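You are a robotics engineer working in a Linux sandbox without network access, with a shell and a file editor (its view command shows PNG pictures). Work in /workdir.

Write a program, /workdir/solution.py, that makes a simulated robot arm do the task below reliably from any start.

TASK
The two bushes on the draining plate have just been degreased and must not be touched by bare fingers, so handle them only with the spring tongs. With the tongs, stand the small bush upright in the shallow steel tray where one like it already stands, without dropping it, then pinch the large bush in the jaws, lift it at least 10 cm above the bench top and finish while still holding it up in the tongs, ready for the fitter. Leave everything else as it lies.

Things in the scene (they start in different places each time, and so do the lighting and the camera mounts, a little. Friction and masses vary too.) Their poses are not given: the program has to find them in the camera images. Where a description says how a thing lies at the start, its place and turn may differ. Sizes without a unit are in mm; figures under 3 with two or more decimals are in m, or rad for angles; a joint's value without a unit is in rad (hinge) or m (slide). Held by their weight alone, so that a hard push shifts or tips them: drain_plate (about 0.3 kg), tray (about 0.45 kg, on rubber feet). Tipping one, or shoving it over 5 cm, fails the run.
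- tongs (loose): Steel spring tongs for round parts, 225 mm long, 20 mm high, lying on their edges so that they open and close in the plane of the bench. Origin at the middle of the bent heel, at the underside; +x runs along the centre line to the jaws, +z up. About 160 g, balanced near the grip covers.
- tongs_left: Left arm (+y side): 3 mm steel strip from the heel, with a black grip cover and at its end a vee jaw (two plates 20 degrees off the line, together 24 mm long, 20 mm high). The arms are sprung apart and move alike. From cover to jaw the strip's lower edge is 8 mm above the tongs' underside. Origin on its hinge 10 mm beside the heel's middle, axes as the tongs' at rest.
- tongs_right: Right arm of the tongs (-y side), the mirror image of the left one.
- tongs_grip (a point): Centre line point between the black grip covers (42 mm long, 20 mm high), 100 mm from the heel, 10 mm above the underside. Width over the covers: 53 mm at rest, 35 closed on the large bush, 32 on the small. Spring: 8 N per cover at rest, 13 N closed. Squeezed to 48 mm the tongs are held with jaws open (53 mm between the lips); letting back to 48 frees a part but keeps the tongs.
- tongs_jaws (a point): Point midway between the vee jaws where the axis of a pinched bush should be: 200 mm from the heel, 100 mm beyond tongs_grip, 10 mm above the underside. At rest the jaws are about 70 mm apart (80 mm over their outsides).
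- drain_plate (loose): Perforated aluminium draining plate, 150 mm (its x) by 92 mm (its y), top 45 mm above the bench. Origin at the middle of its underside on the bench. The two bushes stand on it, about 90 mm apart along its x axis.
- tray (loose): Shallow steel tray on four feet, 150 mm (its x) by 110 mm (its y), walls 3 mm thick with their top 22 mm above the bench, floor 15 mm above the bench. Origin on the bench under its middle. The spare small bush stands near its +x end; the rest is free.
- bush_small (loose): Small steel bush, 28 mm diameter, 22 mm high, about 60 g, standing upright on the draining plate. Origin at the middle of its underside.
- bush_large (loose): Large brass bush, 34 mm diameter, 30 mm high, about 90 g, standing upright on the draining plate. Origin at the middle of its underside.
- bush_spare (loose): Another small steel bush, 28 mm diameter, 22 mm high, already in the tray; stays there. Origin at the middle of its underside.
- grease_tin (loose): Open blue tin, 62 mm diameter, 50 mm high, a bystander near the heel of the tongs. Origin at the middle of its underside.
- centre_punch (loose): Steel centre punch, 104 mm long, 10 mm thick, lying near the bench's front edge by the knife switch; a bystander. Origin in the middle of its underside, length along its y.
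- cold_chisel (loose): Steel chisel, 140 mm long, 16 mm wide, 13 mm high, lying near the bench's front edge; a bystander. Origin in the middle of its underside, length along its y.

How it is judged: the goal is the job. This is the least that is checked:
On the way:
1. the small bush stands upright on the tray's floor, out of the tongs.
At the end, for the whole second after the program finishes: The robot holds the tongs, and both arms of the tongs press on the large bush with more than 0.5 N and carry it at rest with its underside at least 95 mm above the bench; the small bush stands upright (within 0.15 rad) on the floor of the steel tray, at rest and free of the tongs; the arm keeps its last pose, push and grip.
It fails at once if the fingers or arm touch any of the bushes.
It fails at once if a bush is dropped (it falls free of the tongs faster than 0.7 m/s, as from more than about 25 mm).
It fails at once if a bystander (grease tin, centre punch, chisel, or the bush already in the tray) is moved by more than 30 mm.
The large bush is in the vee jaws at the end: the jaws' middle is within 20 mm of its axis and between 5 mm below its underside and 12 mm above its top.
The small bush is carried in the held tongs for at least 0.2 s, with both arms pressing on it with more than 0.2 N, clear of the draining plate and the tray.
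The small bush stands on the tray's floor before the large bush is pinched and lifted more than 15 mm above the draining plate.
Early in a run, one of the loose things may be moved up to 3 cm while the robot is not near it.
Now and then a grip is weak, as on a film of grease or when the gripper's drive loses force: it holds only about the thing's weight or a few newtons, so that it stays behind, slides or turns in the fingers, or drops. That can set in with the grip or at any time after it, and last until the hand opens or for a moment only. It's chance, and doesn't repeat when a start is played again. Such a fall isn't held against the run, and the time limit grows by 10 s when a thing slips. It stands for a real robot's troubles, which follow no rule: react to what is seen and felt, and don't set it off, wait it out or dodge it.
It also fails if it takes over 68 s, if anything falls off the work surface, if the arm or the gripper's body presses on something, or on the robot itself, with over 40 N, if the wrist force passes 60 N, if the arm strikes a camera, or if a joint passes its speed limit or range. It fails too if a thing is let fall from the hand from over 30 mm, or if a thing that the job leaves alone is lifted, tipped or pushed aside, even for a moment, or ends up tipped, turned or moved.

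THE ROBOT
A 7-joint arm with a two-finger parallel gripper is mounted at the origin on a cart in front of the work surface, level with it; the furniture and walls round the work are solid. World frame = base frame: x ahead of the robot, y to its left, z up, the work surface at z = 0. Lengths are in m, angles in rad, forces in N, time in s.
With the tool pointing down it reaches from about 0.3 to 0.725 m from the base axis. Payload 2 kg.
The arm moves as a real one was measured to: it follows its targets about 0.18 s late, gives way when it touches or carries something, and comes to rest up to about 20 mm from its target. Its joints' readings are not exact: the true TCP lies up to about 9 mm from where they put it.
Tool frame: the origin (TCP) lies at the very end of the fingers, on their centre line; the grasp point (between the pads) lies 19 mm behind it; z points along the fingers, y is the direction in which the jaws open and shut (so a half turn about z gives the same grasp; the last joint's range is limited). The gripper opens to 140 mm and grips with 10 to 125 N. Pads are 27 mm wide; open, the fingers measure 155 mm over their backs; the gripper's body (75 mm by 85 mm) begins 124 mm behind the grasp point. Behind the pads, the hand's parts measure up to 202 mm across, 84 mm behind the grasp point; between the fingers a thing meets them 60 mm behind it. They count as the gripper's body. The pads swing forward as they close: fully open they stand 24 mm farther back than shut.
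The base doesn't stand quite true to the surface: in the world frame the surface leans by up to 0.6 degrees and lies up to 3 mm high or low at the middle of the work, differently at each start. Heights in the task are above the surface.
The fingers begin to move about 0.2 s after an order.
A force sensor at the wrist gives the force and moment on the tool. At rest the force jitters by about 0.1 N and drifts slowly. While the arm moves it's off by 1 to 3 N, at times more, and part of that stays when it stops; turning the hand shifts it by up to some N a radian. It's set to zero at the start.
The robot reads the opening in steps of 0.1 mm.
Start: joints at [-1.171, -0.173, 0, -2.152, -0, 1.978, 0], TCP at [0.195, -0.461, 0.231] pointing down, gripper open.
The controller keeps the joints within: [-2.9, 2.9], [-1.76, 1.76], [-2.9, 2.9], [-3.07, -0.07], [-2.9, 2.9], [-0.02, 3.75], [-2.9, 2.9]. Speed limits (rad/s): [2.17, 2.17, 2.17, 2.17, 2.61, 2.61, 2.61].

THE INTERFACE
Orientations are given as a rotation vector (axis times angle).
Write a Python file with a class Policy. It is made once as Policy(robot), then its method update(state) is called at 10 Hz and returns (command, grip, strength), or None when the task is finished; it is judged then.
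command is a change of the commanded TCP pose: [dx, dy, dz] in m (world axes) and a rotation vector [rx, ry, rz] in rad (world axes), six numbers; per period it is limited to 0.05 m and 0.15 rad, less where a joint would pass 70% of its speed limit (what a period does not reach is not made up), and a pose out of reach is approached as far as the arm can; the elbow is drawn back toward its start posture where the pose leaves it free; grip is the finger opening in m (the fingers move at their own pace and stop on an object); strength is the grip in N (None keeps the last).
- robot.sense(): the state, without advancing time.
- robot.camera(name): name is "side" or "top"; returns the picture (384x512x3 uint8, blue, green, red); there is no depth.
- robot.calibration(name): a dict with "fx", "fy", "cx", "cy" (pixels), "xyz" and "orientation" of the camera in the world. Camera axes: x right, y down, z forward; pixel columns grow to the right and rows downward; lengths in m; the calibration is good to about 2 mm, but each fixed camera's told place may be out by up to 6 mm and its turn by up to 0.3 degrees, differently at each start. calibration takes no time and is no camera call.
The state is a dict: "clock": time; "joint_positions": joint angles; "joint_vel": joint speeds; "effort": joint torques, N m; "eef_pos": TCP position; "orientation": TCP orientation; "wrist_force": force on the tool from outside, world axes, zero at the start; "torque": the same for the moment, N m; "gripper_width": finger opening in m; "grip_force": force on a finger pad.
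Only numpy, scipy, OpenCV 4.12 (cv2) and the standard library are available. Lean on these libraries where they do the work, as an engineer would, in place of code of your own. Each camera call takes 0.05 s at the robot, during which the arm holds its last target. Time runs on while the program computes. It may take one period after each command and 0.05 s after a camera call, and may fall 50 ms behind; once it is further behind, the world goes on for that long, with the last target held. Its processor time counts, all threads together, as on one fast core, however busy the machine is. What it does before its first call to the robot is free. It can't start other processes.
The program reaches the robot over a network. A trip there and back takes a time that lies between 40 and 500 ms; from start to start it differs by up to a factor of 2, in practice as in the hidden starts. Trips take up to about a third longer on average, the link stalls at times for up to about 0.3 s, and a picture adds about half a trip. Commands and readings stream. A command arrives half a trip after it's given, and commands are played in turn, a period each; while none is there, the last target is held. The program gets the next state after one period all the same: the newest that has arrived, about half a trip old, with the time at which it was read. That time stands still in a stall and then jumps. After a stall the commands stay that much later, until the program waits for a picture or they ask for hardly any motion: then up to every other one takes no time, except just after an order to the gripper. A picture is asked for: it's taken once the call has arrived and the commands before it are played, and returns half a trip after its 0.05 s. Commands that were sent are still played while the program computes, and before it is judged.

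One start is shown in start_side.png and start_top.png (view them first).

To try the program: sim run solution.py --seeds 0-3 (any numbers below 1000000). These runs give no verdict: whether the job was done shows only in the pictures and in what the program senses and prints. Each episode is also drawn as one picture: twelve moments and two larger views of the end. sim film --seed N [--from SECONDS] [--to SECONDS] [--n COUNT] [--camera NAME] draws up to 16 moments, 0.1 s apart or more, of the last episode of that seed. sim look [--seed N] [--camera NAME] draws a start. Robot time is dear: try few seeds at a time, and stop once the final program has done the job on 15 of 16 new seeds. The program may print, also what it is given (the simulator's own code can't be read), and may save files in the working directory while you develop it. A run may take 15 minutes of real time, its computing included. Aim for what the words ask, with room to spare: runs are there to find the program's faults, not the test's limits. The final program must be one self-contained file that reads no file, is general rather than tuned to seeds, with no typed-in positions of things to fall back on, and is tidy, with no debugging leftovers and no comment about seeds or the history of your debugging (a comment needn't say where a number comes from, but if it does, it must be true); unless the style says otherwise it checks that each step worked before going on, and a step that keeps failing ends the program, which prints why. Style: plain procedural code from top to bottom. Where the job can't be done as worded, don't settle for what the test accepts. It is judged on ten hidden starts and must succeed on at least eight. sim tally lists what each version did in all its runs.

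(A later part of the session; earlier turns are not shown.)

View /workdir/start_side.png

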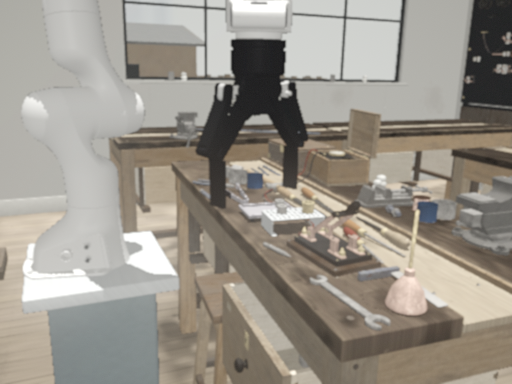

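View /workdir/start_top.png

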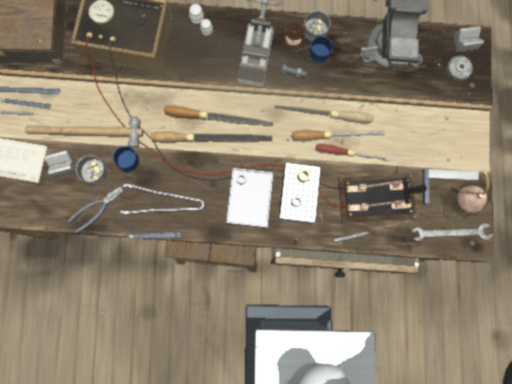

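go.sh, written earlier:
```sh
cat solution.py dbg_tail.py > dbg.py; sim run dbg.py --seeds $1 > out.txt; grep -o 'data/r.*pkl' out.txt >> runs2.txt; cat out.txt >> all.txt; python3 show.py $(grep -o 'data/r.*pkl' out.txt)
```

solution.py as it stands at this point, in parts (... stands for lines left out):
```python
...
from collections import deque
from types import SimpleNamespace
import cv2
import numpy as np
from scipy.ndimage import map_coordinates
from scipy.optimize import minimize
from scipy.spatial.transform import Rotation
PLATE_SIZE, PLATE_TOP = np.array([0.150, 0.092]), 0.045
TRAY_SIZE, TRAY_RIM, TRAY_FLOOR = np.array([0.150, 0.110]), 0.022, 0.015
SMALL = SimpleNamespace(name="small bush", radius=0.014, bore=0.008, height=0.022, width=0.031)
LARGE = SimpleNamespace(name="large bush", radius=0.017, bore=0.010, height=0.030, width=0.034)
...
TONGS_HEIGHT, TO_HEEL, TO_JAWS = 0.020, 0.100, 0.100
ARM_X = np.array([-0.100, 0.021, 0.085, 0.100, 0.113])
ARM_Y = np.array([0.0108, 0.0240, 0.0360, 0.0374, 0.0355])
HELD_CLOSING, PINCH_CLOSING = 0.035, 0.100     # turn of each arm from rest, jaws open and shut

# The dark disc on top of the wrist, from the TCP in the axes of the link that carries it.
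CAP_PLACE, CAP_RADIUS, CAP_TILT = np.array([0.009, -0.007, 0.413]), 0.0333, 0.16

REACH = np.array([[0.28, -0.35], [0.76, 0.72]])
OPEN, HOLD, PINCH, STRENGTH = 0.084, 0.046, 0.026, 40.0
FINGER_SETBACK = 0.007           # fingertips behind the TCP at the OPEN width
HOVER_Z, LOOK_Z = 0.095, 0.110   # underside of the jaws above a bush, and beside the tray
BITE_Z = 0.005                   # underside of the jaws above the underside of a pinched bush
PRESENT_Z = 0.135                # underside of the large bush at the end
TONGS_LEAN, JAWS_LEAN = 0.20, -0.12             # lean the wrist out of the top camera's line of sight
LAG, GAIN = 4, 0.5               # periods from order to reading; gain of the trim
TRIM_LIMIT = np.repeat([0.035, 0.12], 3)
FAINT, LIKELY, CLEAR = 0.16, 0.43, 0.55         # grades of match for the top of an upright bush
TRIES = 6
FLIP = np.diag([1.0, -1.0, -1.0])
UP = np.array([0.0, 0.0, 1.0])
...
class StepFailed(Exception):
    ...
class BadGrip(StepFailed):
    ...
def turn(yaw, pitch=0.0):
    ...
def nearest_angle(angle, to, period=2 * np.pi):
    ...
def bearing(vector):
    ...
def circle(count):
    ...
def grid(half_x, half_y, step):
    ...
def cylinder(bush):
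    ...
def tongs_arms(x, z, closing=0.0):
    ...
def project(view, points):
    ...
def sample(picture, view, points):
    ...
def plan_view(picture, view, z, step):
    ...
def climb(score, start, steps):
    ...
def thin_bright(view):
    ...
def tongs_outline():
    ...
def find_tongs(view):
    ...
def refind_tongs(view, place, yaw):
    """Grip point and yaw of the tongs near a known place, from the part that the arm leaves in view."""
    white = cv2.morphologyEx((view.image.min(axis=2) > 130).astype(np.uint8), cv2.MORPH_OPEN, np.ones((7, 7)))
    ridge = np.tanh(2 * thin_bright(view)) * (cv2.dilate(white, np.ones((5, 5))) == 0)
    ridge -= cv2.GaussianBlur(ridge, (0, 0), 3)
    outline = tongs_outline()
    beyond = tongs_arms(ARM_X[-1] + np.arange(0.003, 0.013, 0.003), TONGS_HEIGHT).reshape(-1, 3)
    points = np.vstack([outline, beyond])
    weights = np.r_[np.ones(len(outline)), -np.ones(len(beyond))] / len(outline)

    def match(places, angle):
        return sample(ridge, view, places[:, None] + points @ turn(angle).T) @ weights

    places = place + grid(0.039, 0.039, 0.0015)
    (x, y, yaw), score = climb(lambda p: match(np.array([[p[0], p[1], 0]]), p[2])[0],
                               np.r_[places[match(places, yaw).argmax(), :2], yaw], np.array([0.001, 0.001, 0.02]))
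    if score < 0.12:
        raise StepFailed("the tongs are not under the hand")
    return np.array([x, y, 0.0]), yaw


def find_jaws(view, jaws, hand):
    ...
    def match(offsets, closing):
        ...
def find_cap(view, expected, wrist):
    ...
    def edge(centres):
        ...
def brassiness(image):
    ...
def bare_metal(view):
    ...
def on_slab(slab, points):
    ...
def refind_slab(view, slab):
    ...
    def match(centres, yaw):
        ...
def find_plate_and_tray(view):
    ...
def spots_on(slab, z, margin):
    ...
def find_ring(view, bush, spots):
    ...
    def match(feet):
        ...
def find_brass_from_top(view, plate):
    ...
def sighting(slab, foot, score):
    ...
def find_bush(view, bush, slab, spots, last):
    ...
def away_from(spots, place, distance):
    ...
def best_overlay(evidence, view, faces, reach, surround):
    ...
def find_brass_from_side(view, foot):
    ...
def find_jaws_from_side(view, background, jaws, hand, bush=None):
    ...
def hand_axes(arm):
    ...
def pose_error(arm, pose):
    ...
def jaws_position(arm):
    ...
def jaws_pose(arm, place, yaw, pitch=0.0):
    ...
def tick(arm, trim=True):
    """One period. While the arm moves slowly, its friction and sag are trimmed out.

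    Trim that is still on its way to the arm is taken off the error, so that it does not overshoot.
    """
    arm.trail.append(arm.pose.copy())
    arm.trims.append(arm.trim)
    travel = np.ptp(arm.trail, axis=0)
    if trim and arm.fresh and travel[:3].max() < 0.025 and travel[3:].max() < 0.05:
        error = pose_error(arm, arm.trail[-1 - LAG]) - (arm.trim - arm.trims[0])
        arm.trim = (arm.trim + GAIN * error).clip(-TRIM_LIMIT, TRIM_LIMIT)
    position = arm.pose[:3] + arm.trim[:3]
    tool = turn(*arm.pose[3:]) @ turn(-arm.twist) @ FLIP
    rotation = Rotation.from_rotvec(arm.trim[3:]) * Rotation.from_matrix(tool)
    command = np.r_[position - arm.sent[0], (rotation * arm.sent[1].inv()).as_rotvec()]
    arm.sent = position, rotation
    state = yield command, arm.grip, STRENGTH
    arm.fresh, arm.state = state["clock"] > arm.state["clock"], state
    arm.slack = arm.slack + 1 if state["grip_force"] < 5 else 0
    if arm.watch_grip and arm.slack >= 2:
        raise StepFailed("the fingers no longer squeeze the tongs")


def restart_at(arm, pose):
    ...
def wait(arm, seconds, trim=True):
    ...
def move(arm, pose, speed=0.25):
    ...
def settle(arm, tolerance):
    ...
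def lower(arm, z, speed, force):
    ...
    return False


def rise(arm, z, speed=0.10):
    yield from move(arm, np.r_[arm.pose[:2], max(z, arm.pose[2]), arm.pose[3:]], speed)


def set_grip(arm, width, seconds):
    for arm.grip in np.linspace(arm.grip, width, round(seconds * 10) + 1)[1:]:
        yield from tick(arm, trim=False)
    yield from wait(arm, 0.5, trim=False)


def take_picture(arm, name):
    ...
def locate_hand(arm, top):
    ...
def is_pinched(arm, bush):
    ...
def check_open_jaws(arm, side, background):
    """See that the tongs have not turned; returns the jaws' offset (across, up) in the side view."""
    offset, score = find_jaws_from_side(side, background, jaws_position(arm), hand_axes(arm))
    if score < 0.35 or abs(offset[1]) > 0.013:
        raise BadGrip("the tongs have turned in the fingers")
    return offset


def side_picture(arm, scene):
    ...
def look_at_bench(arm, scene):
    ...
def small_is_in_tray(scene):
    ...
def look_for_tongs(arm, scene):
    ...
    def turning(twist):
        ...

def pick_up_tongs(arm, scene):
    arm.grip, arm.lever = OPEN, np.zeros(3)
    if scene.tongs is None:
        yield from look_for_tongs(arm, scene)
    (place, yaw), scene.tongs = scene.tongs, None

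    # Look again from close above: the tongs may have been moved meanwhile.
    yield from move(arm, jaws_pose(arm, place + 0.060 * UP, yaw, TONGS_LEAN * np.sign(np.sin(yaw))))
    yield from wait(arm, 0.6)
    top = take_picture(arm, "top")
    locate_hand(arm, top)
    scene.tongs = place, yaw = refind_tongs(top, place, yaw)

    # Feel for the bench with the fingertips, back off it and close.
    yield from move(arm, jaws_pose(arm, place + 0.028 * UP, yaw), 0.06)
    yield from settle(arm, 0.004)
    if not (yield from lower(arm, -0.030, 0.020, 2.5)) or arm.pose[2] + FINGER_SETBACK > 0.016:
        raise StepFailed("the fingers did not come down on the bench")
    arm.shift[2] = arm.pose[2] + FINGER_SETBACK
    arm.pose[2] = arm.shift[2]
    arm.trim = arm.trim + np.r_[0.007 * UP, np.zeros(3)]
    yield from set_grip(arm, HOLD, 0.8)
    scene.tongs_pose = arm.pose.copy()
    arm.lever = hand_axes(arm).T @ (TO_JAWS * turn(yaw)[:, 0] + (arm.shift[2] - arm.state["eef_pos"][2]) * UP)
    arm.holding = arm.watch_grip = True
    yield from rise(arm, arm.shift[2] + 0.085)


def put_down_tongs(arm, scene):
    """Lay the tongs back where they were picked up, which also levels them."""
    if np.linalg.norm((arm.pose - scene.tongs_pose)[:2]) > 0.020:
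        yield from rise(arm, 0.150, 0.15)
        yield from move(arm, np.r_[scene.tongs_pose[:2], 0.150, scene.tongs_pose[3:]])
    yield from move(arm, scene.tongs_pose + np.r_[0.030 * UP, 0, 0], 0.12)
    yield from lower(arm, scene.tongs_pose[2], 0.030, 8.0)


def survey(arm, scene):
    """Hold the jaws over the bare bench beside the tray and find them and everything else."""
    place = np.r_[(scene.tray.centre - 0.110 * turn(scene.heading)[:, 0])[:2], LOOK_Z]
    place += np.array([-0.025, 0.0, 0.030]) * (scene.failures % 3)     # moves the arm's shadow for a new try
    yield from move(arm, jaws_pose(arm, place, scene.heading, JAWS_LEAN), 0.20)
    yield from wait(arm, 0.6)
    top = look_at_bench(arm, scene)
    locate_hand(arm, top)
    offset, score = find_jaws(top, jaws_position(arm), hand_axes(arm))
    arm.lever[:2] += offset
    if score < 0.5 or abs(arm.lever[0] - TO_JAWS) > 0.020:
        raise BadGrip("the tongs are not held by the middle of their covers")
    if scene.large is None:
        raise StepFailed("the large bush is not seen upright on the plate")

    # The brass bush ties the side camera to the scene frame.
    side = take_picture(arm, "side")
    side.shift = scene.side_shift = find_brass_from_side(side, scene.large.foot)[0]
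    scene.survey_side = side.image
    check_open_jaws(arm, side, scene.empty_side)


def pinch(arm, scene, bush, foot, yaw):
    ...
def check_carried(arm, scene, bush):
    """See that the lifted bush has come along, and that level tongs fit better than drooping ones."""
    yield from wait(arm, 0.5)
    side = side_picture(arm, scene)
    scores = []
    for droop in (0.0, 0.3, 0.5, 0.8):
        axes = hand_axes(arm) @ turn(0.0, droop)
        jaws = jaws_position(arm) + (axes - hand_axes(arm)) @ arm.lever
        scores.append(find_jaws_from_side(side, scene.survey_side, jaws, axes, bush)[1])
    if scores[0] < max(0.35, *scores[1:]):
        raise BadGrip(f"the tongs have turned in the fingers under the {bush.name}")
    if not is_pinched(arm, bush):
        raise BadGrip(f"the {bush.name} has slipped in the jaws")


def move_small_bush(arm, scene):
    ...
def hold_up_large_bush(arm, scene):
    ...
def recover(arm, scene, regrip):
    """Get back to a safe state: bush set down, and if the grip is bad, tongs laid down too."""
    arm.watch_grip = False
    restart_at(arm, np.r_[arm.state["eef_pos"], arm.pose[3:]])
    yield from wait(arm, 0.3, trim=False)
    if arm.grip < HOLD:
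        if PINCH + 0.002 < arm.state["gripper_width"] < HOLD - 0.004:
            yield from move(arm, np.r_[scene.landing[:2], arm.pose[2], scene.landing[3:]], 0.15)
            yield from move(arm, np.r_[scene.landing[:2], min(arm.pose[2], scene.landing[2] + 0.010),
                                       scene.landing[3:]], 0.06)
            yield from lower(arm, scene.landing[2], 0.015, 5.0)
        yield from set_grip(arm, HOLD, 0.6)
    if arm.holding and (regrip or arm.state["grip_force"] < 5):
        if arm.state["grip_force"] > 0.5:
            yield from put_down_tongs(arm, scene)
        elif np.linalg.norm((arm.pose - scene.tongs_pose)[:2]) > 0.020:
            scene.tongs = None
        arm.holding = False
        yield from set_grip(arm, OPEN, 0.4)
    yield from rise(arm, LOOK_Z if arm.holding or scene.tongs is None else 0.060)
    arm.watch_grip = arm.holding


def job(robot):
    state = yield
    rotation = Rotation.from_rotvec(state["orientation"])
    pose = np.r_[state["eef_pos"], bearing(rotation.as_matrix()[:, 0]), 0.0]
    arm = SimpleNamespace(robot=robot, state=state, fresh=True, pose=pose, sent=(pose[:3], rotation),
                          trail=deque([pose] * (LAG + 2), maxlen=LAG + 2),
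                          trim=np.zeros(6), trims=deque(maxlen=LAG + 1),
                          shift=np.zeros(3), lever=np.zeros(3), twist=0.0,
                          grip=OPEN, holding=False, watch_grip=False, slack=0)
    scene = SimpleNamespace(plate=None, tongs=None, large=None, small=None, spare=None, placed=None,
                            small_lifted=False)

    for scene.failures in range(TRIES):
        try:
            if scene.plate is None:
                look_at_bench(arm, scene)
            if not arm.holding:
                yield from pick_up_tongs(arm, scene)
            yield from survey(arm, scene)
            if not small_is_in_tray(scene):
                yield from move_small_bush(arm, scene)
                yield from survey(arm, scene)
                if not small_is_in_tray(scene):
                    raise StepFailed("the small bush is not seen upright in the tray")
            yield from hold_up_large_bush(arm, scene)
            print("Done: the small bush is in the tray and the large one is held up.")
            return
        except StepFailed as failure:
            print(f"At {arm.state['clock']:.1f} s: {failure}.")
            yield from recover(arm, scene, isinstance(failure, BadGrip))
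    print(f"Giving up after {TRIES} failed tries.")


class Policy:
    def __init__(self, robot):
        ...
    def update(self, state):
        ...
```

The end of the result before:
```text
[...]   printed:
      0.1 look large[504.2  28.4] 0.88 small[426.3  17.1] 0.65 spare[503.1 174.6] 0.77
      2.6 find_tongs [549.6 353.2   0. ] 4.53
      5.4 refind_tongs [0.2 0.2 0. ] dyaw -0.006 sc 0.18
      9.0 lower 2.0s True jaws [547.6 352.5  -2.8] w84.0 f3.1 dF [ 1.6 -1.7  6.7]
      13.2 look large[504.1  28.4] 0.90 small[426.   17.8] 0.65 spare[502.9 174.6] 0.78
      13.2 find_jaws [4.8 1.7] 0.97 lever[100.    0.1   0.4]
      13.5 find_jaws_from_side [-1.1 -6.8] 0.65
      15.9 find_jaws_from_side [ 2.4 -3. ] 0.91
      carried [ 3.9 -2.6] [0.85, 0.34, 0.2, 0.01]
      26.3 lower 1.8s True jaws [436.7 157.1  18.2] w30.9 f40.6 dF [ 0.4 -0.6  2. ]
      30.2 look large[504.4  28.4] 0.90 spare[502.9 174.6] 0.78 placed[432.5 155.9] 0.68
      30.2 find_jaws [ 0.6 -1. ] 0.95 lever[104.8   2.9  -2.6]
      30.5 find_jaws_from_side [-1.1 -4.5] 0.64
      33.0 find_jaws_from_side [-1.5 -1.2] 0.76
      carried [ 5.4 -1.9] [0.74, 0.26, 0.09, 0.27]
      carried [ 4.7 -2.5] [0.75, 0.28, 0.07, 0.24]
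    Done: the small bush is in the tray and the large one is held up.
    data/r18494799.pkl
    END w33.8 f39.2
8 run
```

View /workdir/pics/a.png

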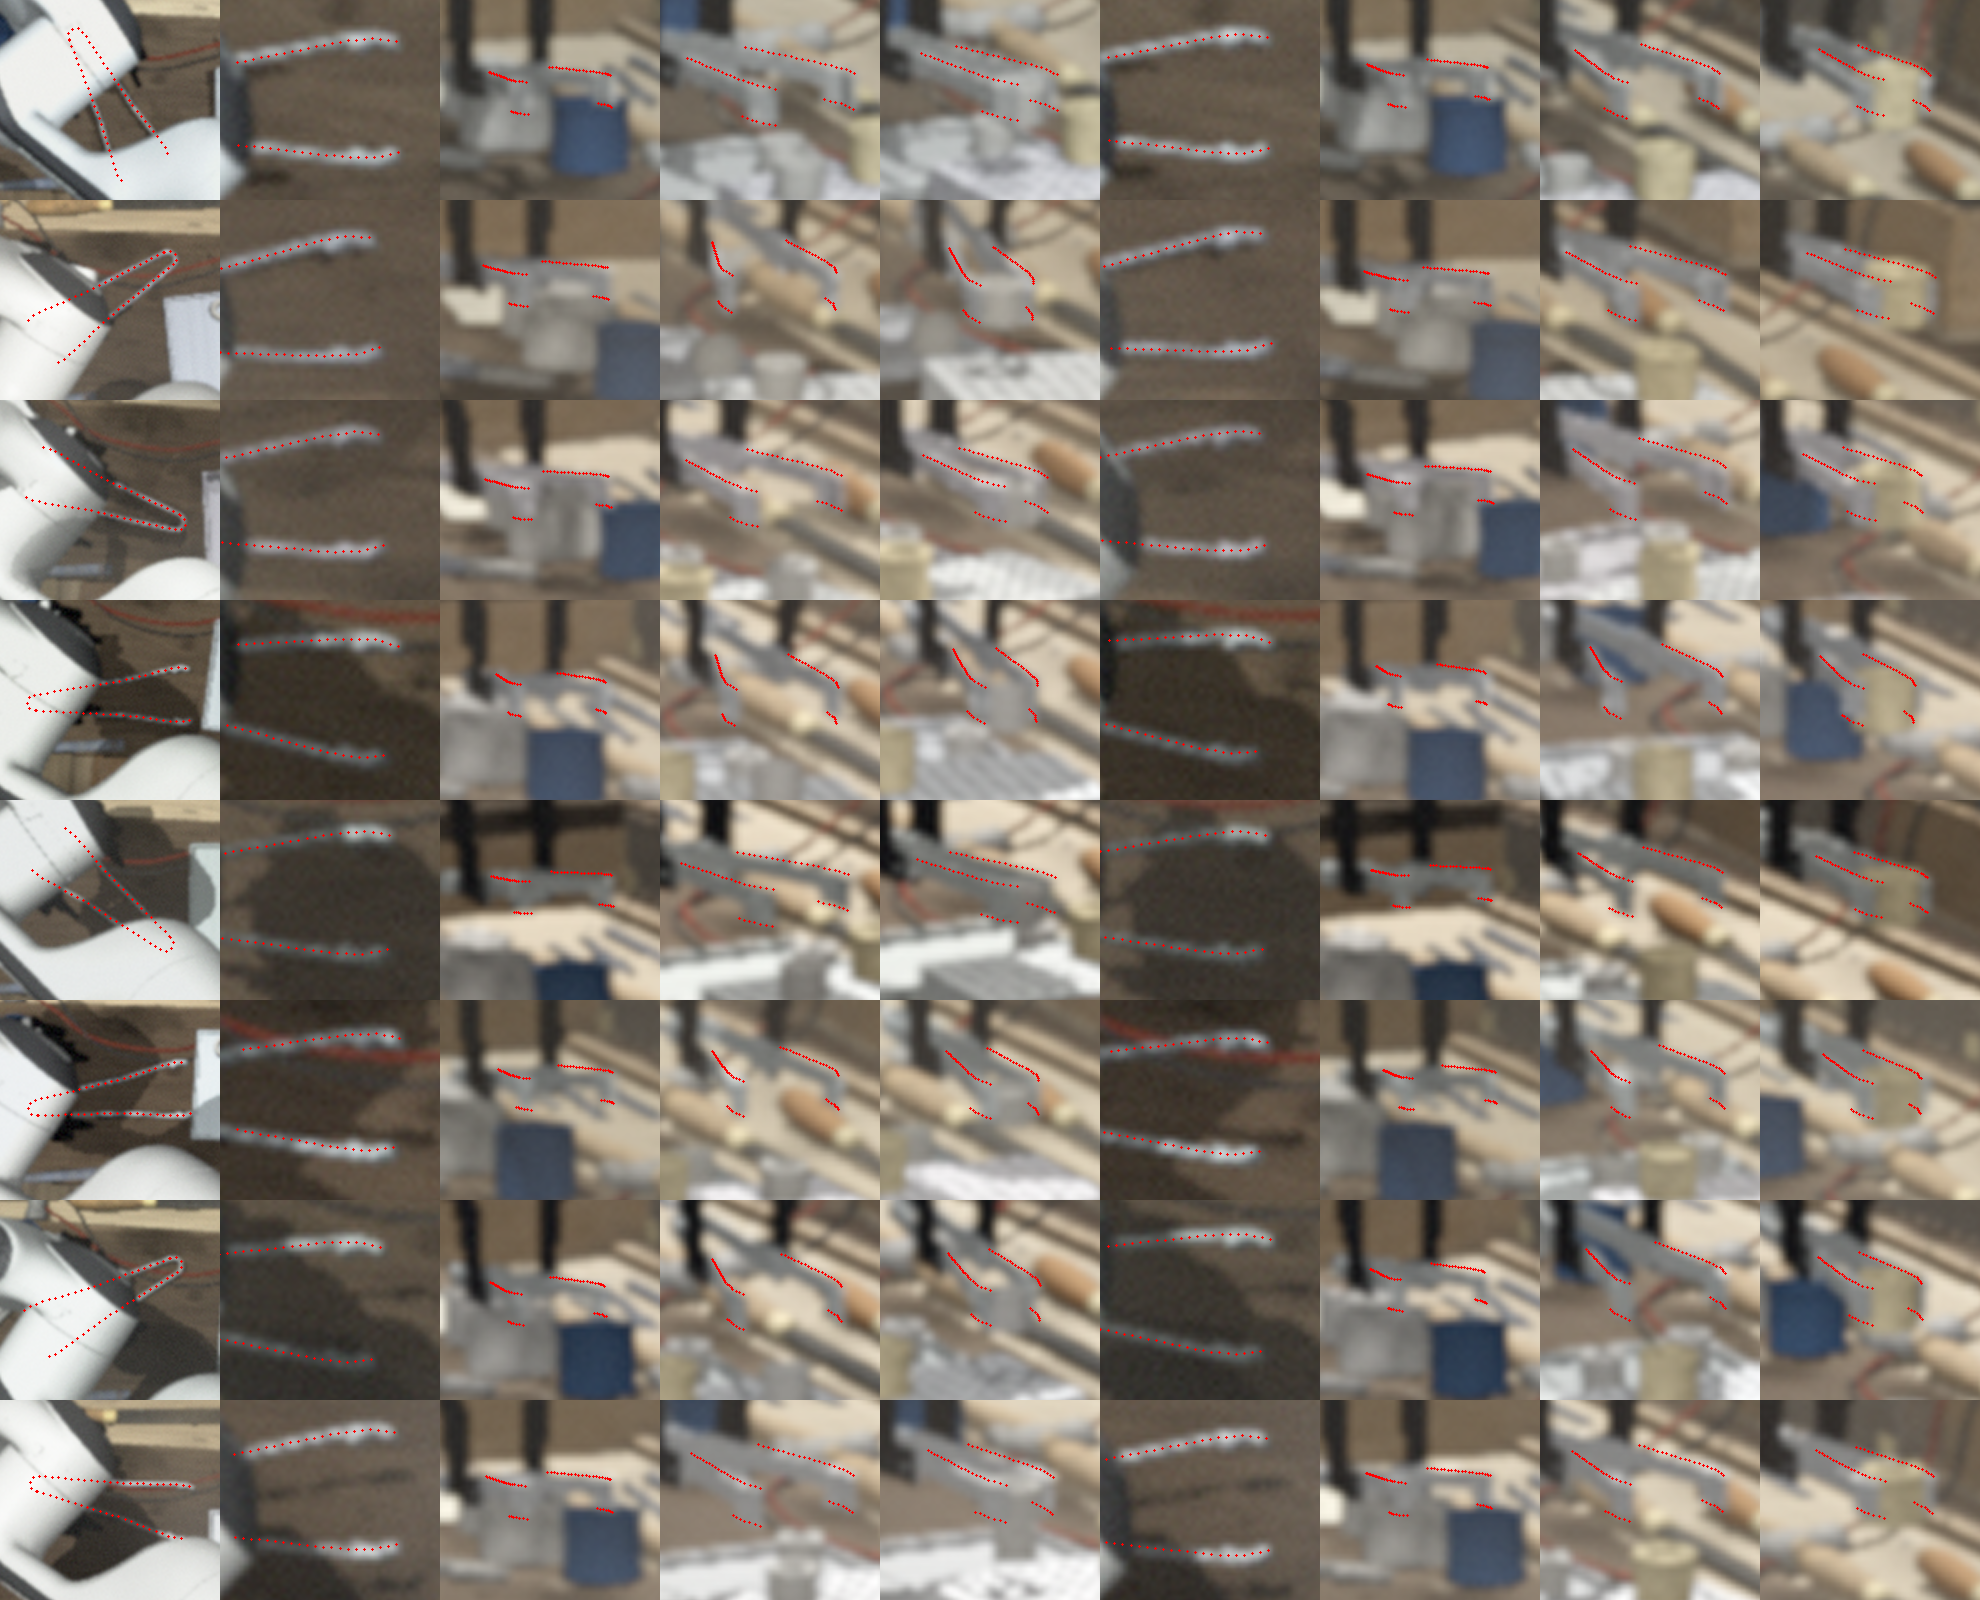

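```bash
cd /workdir; python3 - <<'E'
s=open('solution.py').read()
def between(a,b,new):
    global s
    i=s.index(a); j=s.index(b,i); s=s[:i]+new+s[j:]
def rep(a,b):
    global s
    assert a in s,a
    s=s.replace(a,b)
between("    # Look again from close above","    yield from wait(arm, 0.6)",'''    # Look again from close by, as they may have been moved meanwhile. The wrist is kept to the
    # left of them: by leaning along tongs that lie across the arm, else by standing aside.
    outward, leftward = np.cos(yaw - bearing(place)), np.sin(yaw - bearing(place))
    stand = place + 0.060 * UP + outward ** 2 * turn(bearing(place)) @ [0.0, 0.075, 0.020]
    yield from move(arm, jaws_pose(arm, stand, yaw, TONGS_LEAN * leftward))
''')
rep("place + 0.028 * UP, yaw), 0.06)","place + 0.028 * UP, yaw), 0.07)")
rep("abs(offset[1]) > 0.013","abs(offset[1]) > 0.016")
rep("    check_open_jaws(arm, side, scene.empty_side)\n","    arm.lever[2] += check_open_jaws(arm, side, scene.empty_side)[1] / 2\n")
rep("if scores[0] < max(0.35, *scores[1:]):","if scores[0] < max(0.35, max(scores[1:]) - 0.05):")
rep("if score < 0.12:","if score < 0.10:")
open('solution.py','w').write(s)
E
python3 - <<'E'
import pickle,glob,numpy as np
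for fn in sorted(glob.glob('/workdir/data/r*.pkl')):
    L=pickle.load(open(fn,'rb'))['log']; g=np.array([l['grip'] for l in L]); f=np.array([l['grip_force'] for l in L]); w=np.array([l['gripper_width'] for l in L])
    o=[]
    for lo,hi in((.045,.049),(.02,.027)):
        ix=[i for i in range(8,len(L)) if (np.abs(g[i-8:i+1]-g[i])<1e-6).all() and lo<g[i]<hi]
        if ix: o.append('f %.1f-%.1f w %.1f-%.1f'%(f[ix].min(),f[ix].max(),w[ix].min()*1e3,w[ix].max()*1e3))
    print(fn[-8:-4],*o,sep=' | ')
E
sim tally
```

```text
6735 | f 10.3-10.4 w 48.1-48.4 | f 39.5-41.0 w 30.4-33.5
5236 | f 9.0-9.1 w 48.1-48.3 | f 39.3-39.5 w 30.5-34.1
3264 | f 9.5-9.7 w 46.1-46.4 | f 39.3-40.6 w 30.9-33.8
3288 | f 9.4-9.5 w 46.1-46.4 | f 39.3-40.8 w 30.9-33.8
4276 | f 9.5-9.7 w 46.4-46.4
1119 | f 9.5-9.7 w 46.1-46.4 | f 39.4-40.7 w 31.0-33.8
1674 | f 10.3-10.4 w 46.1-46.4 | f 39.3-40.4 w 30.7-33.5
7390 | f 10.1-10.3 w 46.1-46.4 | f 39.5-40.8 w 30.9-33.9
8168 | f 9.7-9.9 w 46.1-46.4 | f 39.6-40.6 w 31.0-33.8
4777 | f 8.6-9.5 w 46.4-46.4
9793 | f 8.9-9.0 w 46.1-46.4 | f 39.6-39.8 w 30.3-33.3
5660 | f 9.7-9.9 w 46.1-46.4 | f 39.0-40.0 w 30.6-33.5
5764 | f 9.2-9.4 w 46.1-46.4 | f 39.2-40.3 w 30.7-33.7
9144 | f 9.9-10.0 w 46.1-46.4 | f 38.9-39.8 w 30.5-33.6
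1938 | f 8.9-9.1 w 46.1-46.4 | f 39.7-39.9 w 30.3-33.2
2474 | f 9.8-10.1 w 46.1-46.4 | f 38.8-38.9 w 30.0-30.0
8251 | f 10.0-10.1 w 46.1-46.4 | f 38.8-39.4 w 30.4-33.5
9045 | f 8.7-8.8 w 46.1-46.4 | f 39.5-40.3 w 30.1-33.1
3880 | f 10.6-10.7 w 46.1-46.4 | f 37.3-37.6 w 31.6-34.6
3815 | f 10.0-10.5 w 46.1-46.4 | f 38.9-39.8 w 30.5-30.8
5683 | f 10.0-10.2 w 46.1-46.4 | f 38.7-39.8 w 30.6-33.6
5357 | f 10.0-10.2 w 46.1-46.4 | f 39.1-40.4 w 30.8-33.7
7126 | f 10.2-10.5 w 46.1-46.4 | f 38.6-39.9 w 30.8-34.0
2650 | f 8.9-9.1 w 46.1-46.4 | f 39.2-40.0 w 30.5-33.5
0447 | f 9.2-9.3 w 46.1-46.4 | f 39.2-40.0 w 30.5-33.5
0069 | f 9.3-9.4 w 46.1-46.4 | f 39.2-40.4 w 30.7-33.7
0267
2509 | f 9.6-9.9 w 46.1-46.4 | f 39.2-40.4 w 30.8-33.7
6104 | f 8.8-8.9 w 46.1-46.4 | f 39.5-39.9 w 30.2-33.2
7150 | f 9.1-9.2 w 46.1-46.4 | f 39.2-40.1 w 30.6-33.6
2084 | f 9.3-9.4 w 46.1-46.4 | f 39.3-40.4 w 30.7-33.7
5375 | f 8.7-8.9 w 46.1-46.4 | f 39.6-40.2 w 30.1-33.1
6120 | f 8.7-8.8 w 46.1-46.4 | f 39.4-40.5 w 30.0-33.1
1128 | f 9.4-9.6 w 46.1-46.4 | f 39.5-40.8 w 30.9-33.8
7812 | f 9.4-9.6 w 46.1-46.4 | f 39.1-40.2 w 30.7-33.6
0452 | f 9.0-9.1 w 46.1-46.4 | f 39.6-39.7 w 30.2-33.3
4799 | f 9.9-10.1 w 46.1-46.4 | f 39.2-40.7 w 30.9-33.8
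7065 | f 8.7-8.8 w 46.1-46.4 | f 39.3-40.5 w 30.0-33.1
version 1, grab.py: 14 runs, on seeds 0-13; peak wrist force 0 N, highest fall 0 mm, largest shift of a thing to be left alone 4 mm
version 2, exp1.py: 1 runs, on seeds 0; peak wrist force 5 N, highest fall 0 mm, largest shift of a thing to be left alone 2 mm
version 3, dbg.py: 2 runs, on seeds 0-1; peak wrist force 9 N, highest fall 0 mm, largest shift of a thing to be left alone 2 mm
version 4, dbg.py: 4 runs, on seeds 2-5; peak wrist force 9 N, highest fall 0 mm, largest shift of a thing to be left alone 2 mm
version 5, dbg.py: 4 runs, on seeds 2,6,10,12; peak wrist force 8 N, highest fall 0 mm, largest shift of a thing to be left alone 4 mm
version 6, dbg.py: 6 runs, on seeds 10,20-24; peak wrist force 9 N, highest fall 0 mm, largest shift of a thing to be left alone 4 mm
version 7, dbg.py: 6 runs, on seeds 23,25-29; peak wrist force 10 N, highest fall 0 mm, largest shift of a thing to be left alone 4 mm
version 8, dbg.py: 8 runs, on seeds 23,30-36; peak wrist force 11 N, highest fall 0 mm, largest shift of a thing to be left alone 3 mm
version 9, dbg.py: 8 runs, on seeds 10,25,33,37-41; peak wrist force 9 N, highest fall 0 mm, largest shift of a thing to be left alone 3 mm
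The program as it stands hasn't run.
```

```bash
cd /workdir; python3 - <<'E'
s=open('solution.py').read()
def between(a,b,new):
    global s
    i=s.index(a); j=s.index(b,i); s=s[:i]+new+s[j:]
def rep(a,b):
    global s
    assert a in s,a
    s=s.replace(a,b)
between("def put_down_tongs(","def survey(",'''def set_down(arm, pose, force):
    """Move over the pose at the present height, then go down to it, stopping at the given force."""
    yield from move(arm, np.r_[pose[:2], arm.pose[2], pose[3:]], 0.22)
    yield from move(arm, np.r_[pose[:2], min(arm.pose[2], pose[2] + 0.020), pose[3:]], 0.10)
    yield from lower(arm, pose[2], 0.025, force)


''')
rep('''def set_down(arm, pose, force):
    """Move over the pose at the present height, then go down to it, stopping at the given force."""
    yield from move(arm, np.r_[pose[:2], arm.pose[2], pose[3:]], 0.22)
    yield from move(arm, np.r_[pose[:2], min(arm.pose[2], pose[2] + 0.020), pose[3:]], 0.10)
    yield from lower(arm, pose[2], 0.025, force)


''','')
rep("def set_grip(",'''def set_down(arm, pose, force):
    """Move over the pose at the present height, then go down to it, stopping at the given force."""
    yield from move(arm, np.r_[pose[:2], arm.pose[2], pose[3:]], 0.22)
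    yield from move(arm, np.r_[pose[:2], min(arm.pose[2], pose[2] + 0.020), pose[3:]], 0.10)
    yield from lower(arm, pose[2], 0.025, force)


def set_grip(''')
between("    if arm.grip < HOLD:","    yield from rise(arm, LOOK_Z if",'''    if arm.grip < HOLD:
        if PINCH + 0.002 < arm.state["gripper_width"] < HOLD - 0.004:
            yield from set_down(arm, scene.landing, 5.0)
        yield from set_grip(arm, HOLD, 0.6)
    if arm.holding and (regrip or arm.state["grip_force"] < SLACK_FORCE):
        carried_off = np.linalg.norm((arm.pose - scene.tongs_pose)[:2]) > 0.020
        if arm.state["grip_force"] > 0.5:
            # Laying them back where they were picked up also levels them.
            if carried_off:
                yield from rise(arm, 0.150, 0.15)
            yield from set_down(arm, scene.tongs_pose, 8.0)
        elif carried_off:
            scene.tongs = None
        arm.holding = False
        yield from set_grip(arm, OPEN, 0.4)
''')
rep('state["grip_force"] < 5 else','state["grip_force"] < SLACK_FORCE else')
rep("FINGER_SETBACK = 0.007 ","SLACK_FORCE = 5.0                # less than the spring of the tongs\nFINGER_SETBACK = 0.007 ")
rep("    for arm.grip in np.linspace(arm.grip, width, round(seconds * 10) + 1)[1:]:\n","    for opening in np.linspace(arm.grip, width, round(seconds * 10) + 1)[1:]:\n        arm.grip = opening\n")
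rep("    for scene.failures in range(TRIES):","    while scene.failures < TRIES:")
rep("small_lifted=False)","small_lifted=False, failures=0)")
rep('''{failure}.")
''','''{failure}.")
            scene.failures += 1
''')
open('solution.py','w').write(s)
E
cat > inj_a.py <<'E'

_tk2=tick
def tick(arm,trim=True):
    g=_tk2(arm,trim); c=next(g)
    if not _A.get('opened') and _A.get('closed') and arm.grip>.08: _A['opened']=1
    if arm.grip<.08 and not _A.get('opened'):
        if arm.grip<.05: _A['closed']=1
        c=(c[0],max(c[1],.07),c[2])
    elif arm.grip<.045 and not _A.get('missed2'):
        _A['missed']=1; c=(c[0],.046,c[2])
    elif _A.get('missed'): _A['missed2']=1
    st=yield c
    try: g.send(st)
    except StopIteration: pass
E
cat > inj_b.py <<'E'

_cc=check_carried
def check_carried(arm,scene,bush):
    yield from _cc(arm,scene,bush)
    if bush is LARGE and not _A.get('inj'):
        _A['inj']=1; raise BadGrip('injected')
E
cat solution.py dbg_tail.py inj_a.py > ia.py; cat solution.py dbg_tail.py inj_b.py > ib.py
(sim run ia.py --seeds 33; sim run ib.py --seeds 42; sh go.sh 38; cat out.txt) | grep -v -E "lower.*False|drawn|find_jaws"
```

```text
seed 33: ran (64.36 s, 0.93 s of it while the program computed)
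  peaks (forces smoothed over 0.04 s; joint_speed as a share of its limit): {'wrist_N': 6.82, 'joint_speed': 0.35}
  printed:
      0.1 look large[525.9  35.2] 0.82 small[470.2  18.4] 0.85 spare[520.8 152.1] 0.87
      2.7 find_tongs [509.9 353.5   0. ] 3.60
      5.6 refind_tongs [-0.6 -0.7  0. ] dyaw -0.000 sc 0.28
      9.7 lower 2.1s True jaws [510.7 354.1  -5.3] w84.0 f2.2 dF [ 1.2 -0.5  4.6]
      11.0 set_grip 1.3s None jaws [513.4 356.1  -0.7] w70.0 f0.0 dF [-1.2 -0.1 -4.7]
    At 11.1 s: the fingers no longer squeeze the tongs.
      12.3 set_grip 0.9s None jaws [425.1 312.6   0.9] w84.0 f0.0 dF [0.3 0.2 0.1]
      14.7 refind_tongs [0.1 0.1 0. ] dyaw 0.001 sc 0.31
      19.4 lower 2.3s True jaws [510.4 353.2  -6.9] w84.0 f2.5 dF [1.6 0.3 5.2]
      20.8 set_grip 1.3s None jaws [517.  357.9  -0.3] w46.4 f10.2 dF [-1.2  0.1 -6.3]
      24.2 look large[525.9  35.2] 0.87 small[470.1  18.2] 0.80 spare[521.2 152.6] 0.86
      31.0 set_grip 1.5s None jaws [471.2  18.5  50.3] w46.4 f10.2 dF [ 0.2 -0.1 -0.2]
    At 31.0 s: the small bush is not seated in the jaws.
      32.4 set_grip 1.1s None jaws [471.3  18.6  50.3] w46.4 f10.2 dF [ 0.1 -0.1 -0.1]
      35.7 look large[527.1  35.5] 0.81 small[470.2  18.2] 0.81 spare[521.7 152.6] 0.88
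      42.6 set_grip 1.5s None jaws [470.9  18.5  50.3] w31.2 f40.0 dF [-0.  -0.  -0.1]
      carried [ 5.5 -1.7] [0.88, 0.33, 0.3, 0.18]
      48.8 lower 1.7s True jaws [455.3 149.7  19.4] w31.2 f40.0 dF [ 0.3 -0.5  1.7]
      50.1 set_grip 1.3s None jaws [455.6 149.3  19.1] w46.1 f10.4 dF [ 0.2 -0.1 -0.8]
      52.9 look large[527.1  35.3] 0.81 spare[521.7 152.6] 0.88 placed[457.5 149.8] 0.95
      60.1 set_grip 1.5s None jaws [527.3  36.1  50. ] w34.0 f39.8 dF [-0.   0.1  0.6]
      carried [ 7.  -0.7] [0.76, 0.26, 0.15, 0.29]
      carried [ 6.3 -1.3] [0.79, 0.27, 0.13, 0.28]
    Done: the small bush is in the tray and the large one is held up.
    data/r18786380.pkl
    END w34.0 f39.7
1 run
seed 42: stopped at 68.00 s: out of time (68.0 s, 0.9 s of it while the program computed)
  peaks (forces smoothed over 0.04 s; joint_speed as a share of its limit): {'wrist_N': 8.95, 'joint_speed': 0.43}
  printed:
      0.1 look large[447.3  27.9] 0.81 small[517.9  20.3] 0.74 spare[514.1 196.6] 0.69
      2.6 find_tongs [517.  474.4   0. ] 5.56
      5.7 refind_tongs [ 10.5 -19.8   0. ] dyaw -0.001 sc 0.24
      9.1 lower 1.8s True jaws [528.1 454.9   0.6] w84.0 f3.2 dF [-0.  -3.4  6.9]
      10.4 set_grip 1.3s None jaws [530.5 457.6   1.1] w46.4 f10.0 dF [-0.   2.4 -5.3]
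      13.4 look large[447.5  27.9] 0.85 small[518.   20.3] 0.79 spare[514.2 196.6] 0.74
      20.8 set_grip 1.5s None jaws [519.   22.1  49.7] w30.5 f39.6 dF [0.2 0.2 0.8]
      carried [ 3. -3.] [0.9, 0.27, 0.29, 0.13]
      28.3 lower 1.8s True jaws [446.5 170.4  20.1] w30.5 f39.5 dF [ 0.6 -0.2  2.6]
      29.6 set_grip 1.3s None jaws [448.5 172.3  19. ] w46.1 f10.0 dF [-0.3  0.1 -1.9]
      32.4 look large[447.1  28.1] 0.85 spare[514.2 196.6] 0.74 placed[451.7 168.6] 0.85
      39.5 set_grip 1.5s None jaws [447.3  28.5  50.6] w33.6 f38.9 dF [ 0.2 -0.2  0.5]
      carried [ 2.4 -3.6] [0.74, 0.35, 0.1, 0.33]
    At 41.9 s: injected.
      46.0 set_grip 1.1s None jaws [447.4  27.9  48.6] w46.1 f10.0 dF [-0.6  0.8 -3.8]
      52.7 set_grip 0.9s None jaws [605.3 392.1   0.7] w84.0 f0.0 dF [ 0.3  0.3 -0.4]
      54.9 refind_tongs [2.6 0.5 0. ] dyaw 0.030 sc 0.19
      59.1 lower 2.2s True jaws [531.1 456.   -7. ] w84.0 f1.9 dF [-0.3 -2.4  4.5]
      60.5 set_grip 1.3s None jaws [537.3 461.1   2.3] w46.4 f9.4 dF [ 0.5  2.4 -6.1]
      63.6 look large[449.9  26.7] 0.86 spare[514.2 196.6] 0.74 placed[454.2 168.2] 0.66
    data/r18993340.pkl
1 run
seed 38: ran (44.77 s, 0.7 s of it while the program computed)
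  peaks (forces smoothed over 0.04 s; joint_speed as a share of its limit): {'wrist_N': 6.19, 'joint_speed': 0.54}
  printed:
      0.1 look large[549.7  49.5] 0.72 small[491.4  28.7] 0.65 spare[568.2 157.9] 0.65
      2.8 find_tongs [522.4 344.6   0. ] 0.88
      6.1 refind_tongs [-0.3 -0.5  0. ] dyaw 0.001 sc 0.27
      10.0 lower 1.9s True jaws [521.3 343.9  -4. ] w84.0 f6.5 dF [-3.4  2.2 11.5]
      11.3 set_grip 1.3s None jaws [525.1 346.9   2.1] w46.4 f8.9 dF [  2.7  -2.2 -11.2]
      16.1 look large[549.5  49.7] 0.72 small[490.9  29.1] 0.69 spare[568.1 158.2] 0.68
      23.1 set_grip 1.5s None jaws [491.6  29.4  50.6] w29.6 f39.1 dF [-0.1  0.   0.5]
      carried [ 3.9 -2.8] [0.89, 0.49, 0.32, 0.31]
      29.6 lower 1.8s True jaws [499.2 174.8  19.1] w29.6 f39.1 dF [-0.1  0.1  1.6]
      30.9 set_grip 1.3s None jaws [499.5 174.3  18.9] w46.1 f8.9 dF [ 0.1 -0.3 -0.8]
      33.5 look large[549.5  49.1] 0.71 spare[568.1 158.2] 0.68 placed[500.3 173.7] 0.68
      40.6 set_grip 1.5s None jaws [549.5  50.1  50.5] w32.8 f40.6 dF [ 0.2 -0.   0.2]
      carried [ 4.1 -3.3] [0.87, 0.39, 0.1, 0.11]
      carried [ 4.1 -3.2] [0.89, 0.39, 0.08, 0.09]
    Done: the small bush is in the tray and the large one is held up.
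    data/r19147925.pkl
    END w32.8 f40.5
1 run
```

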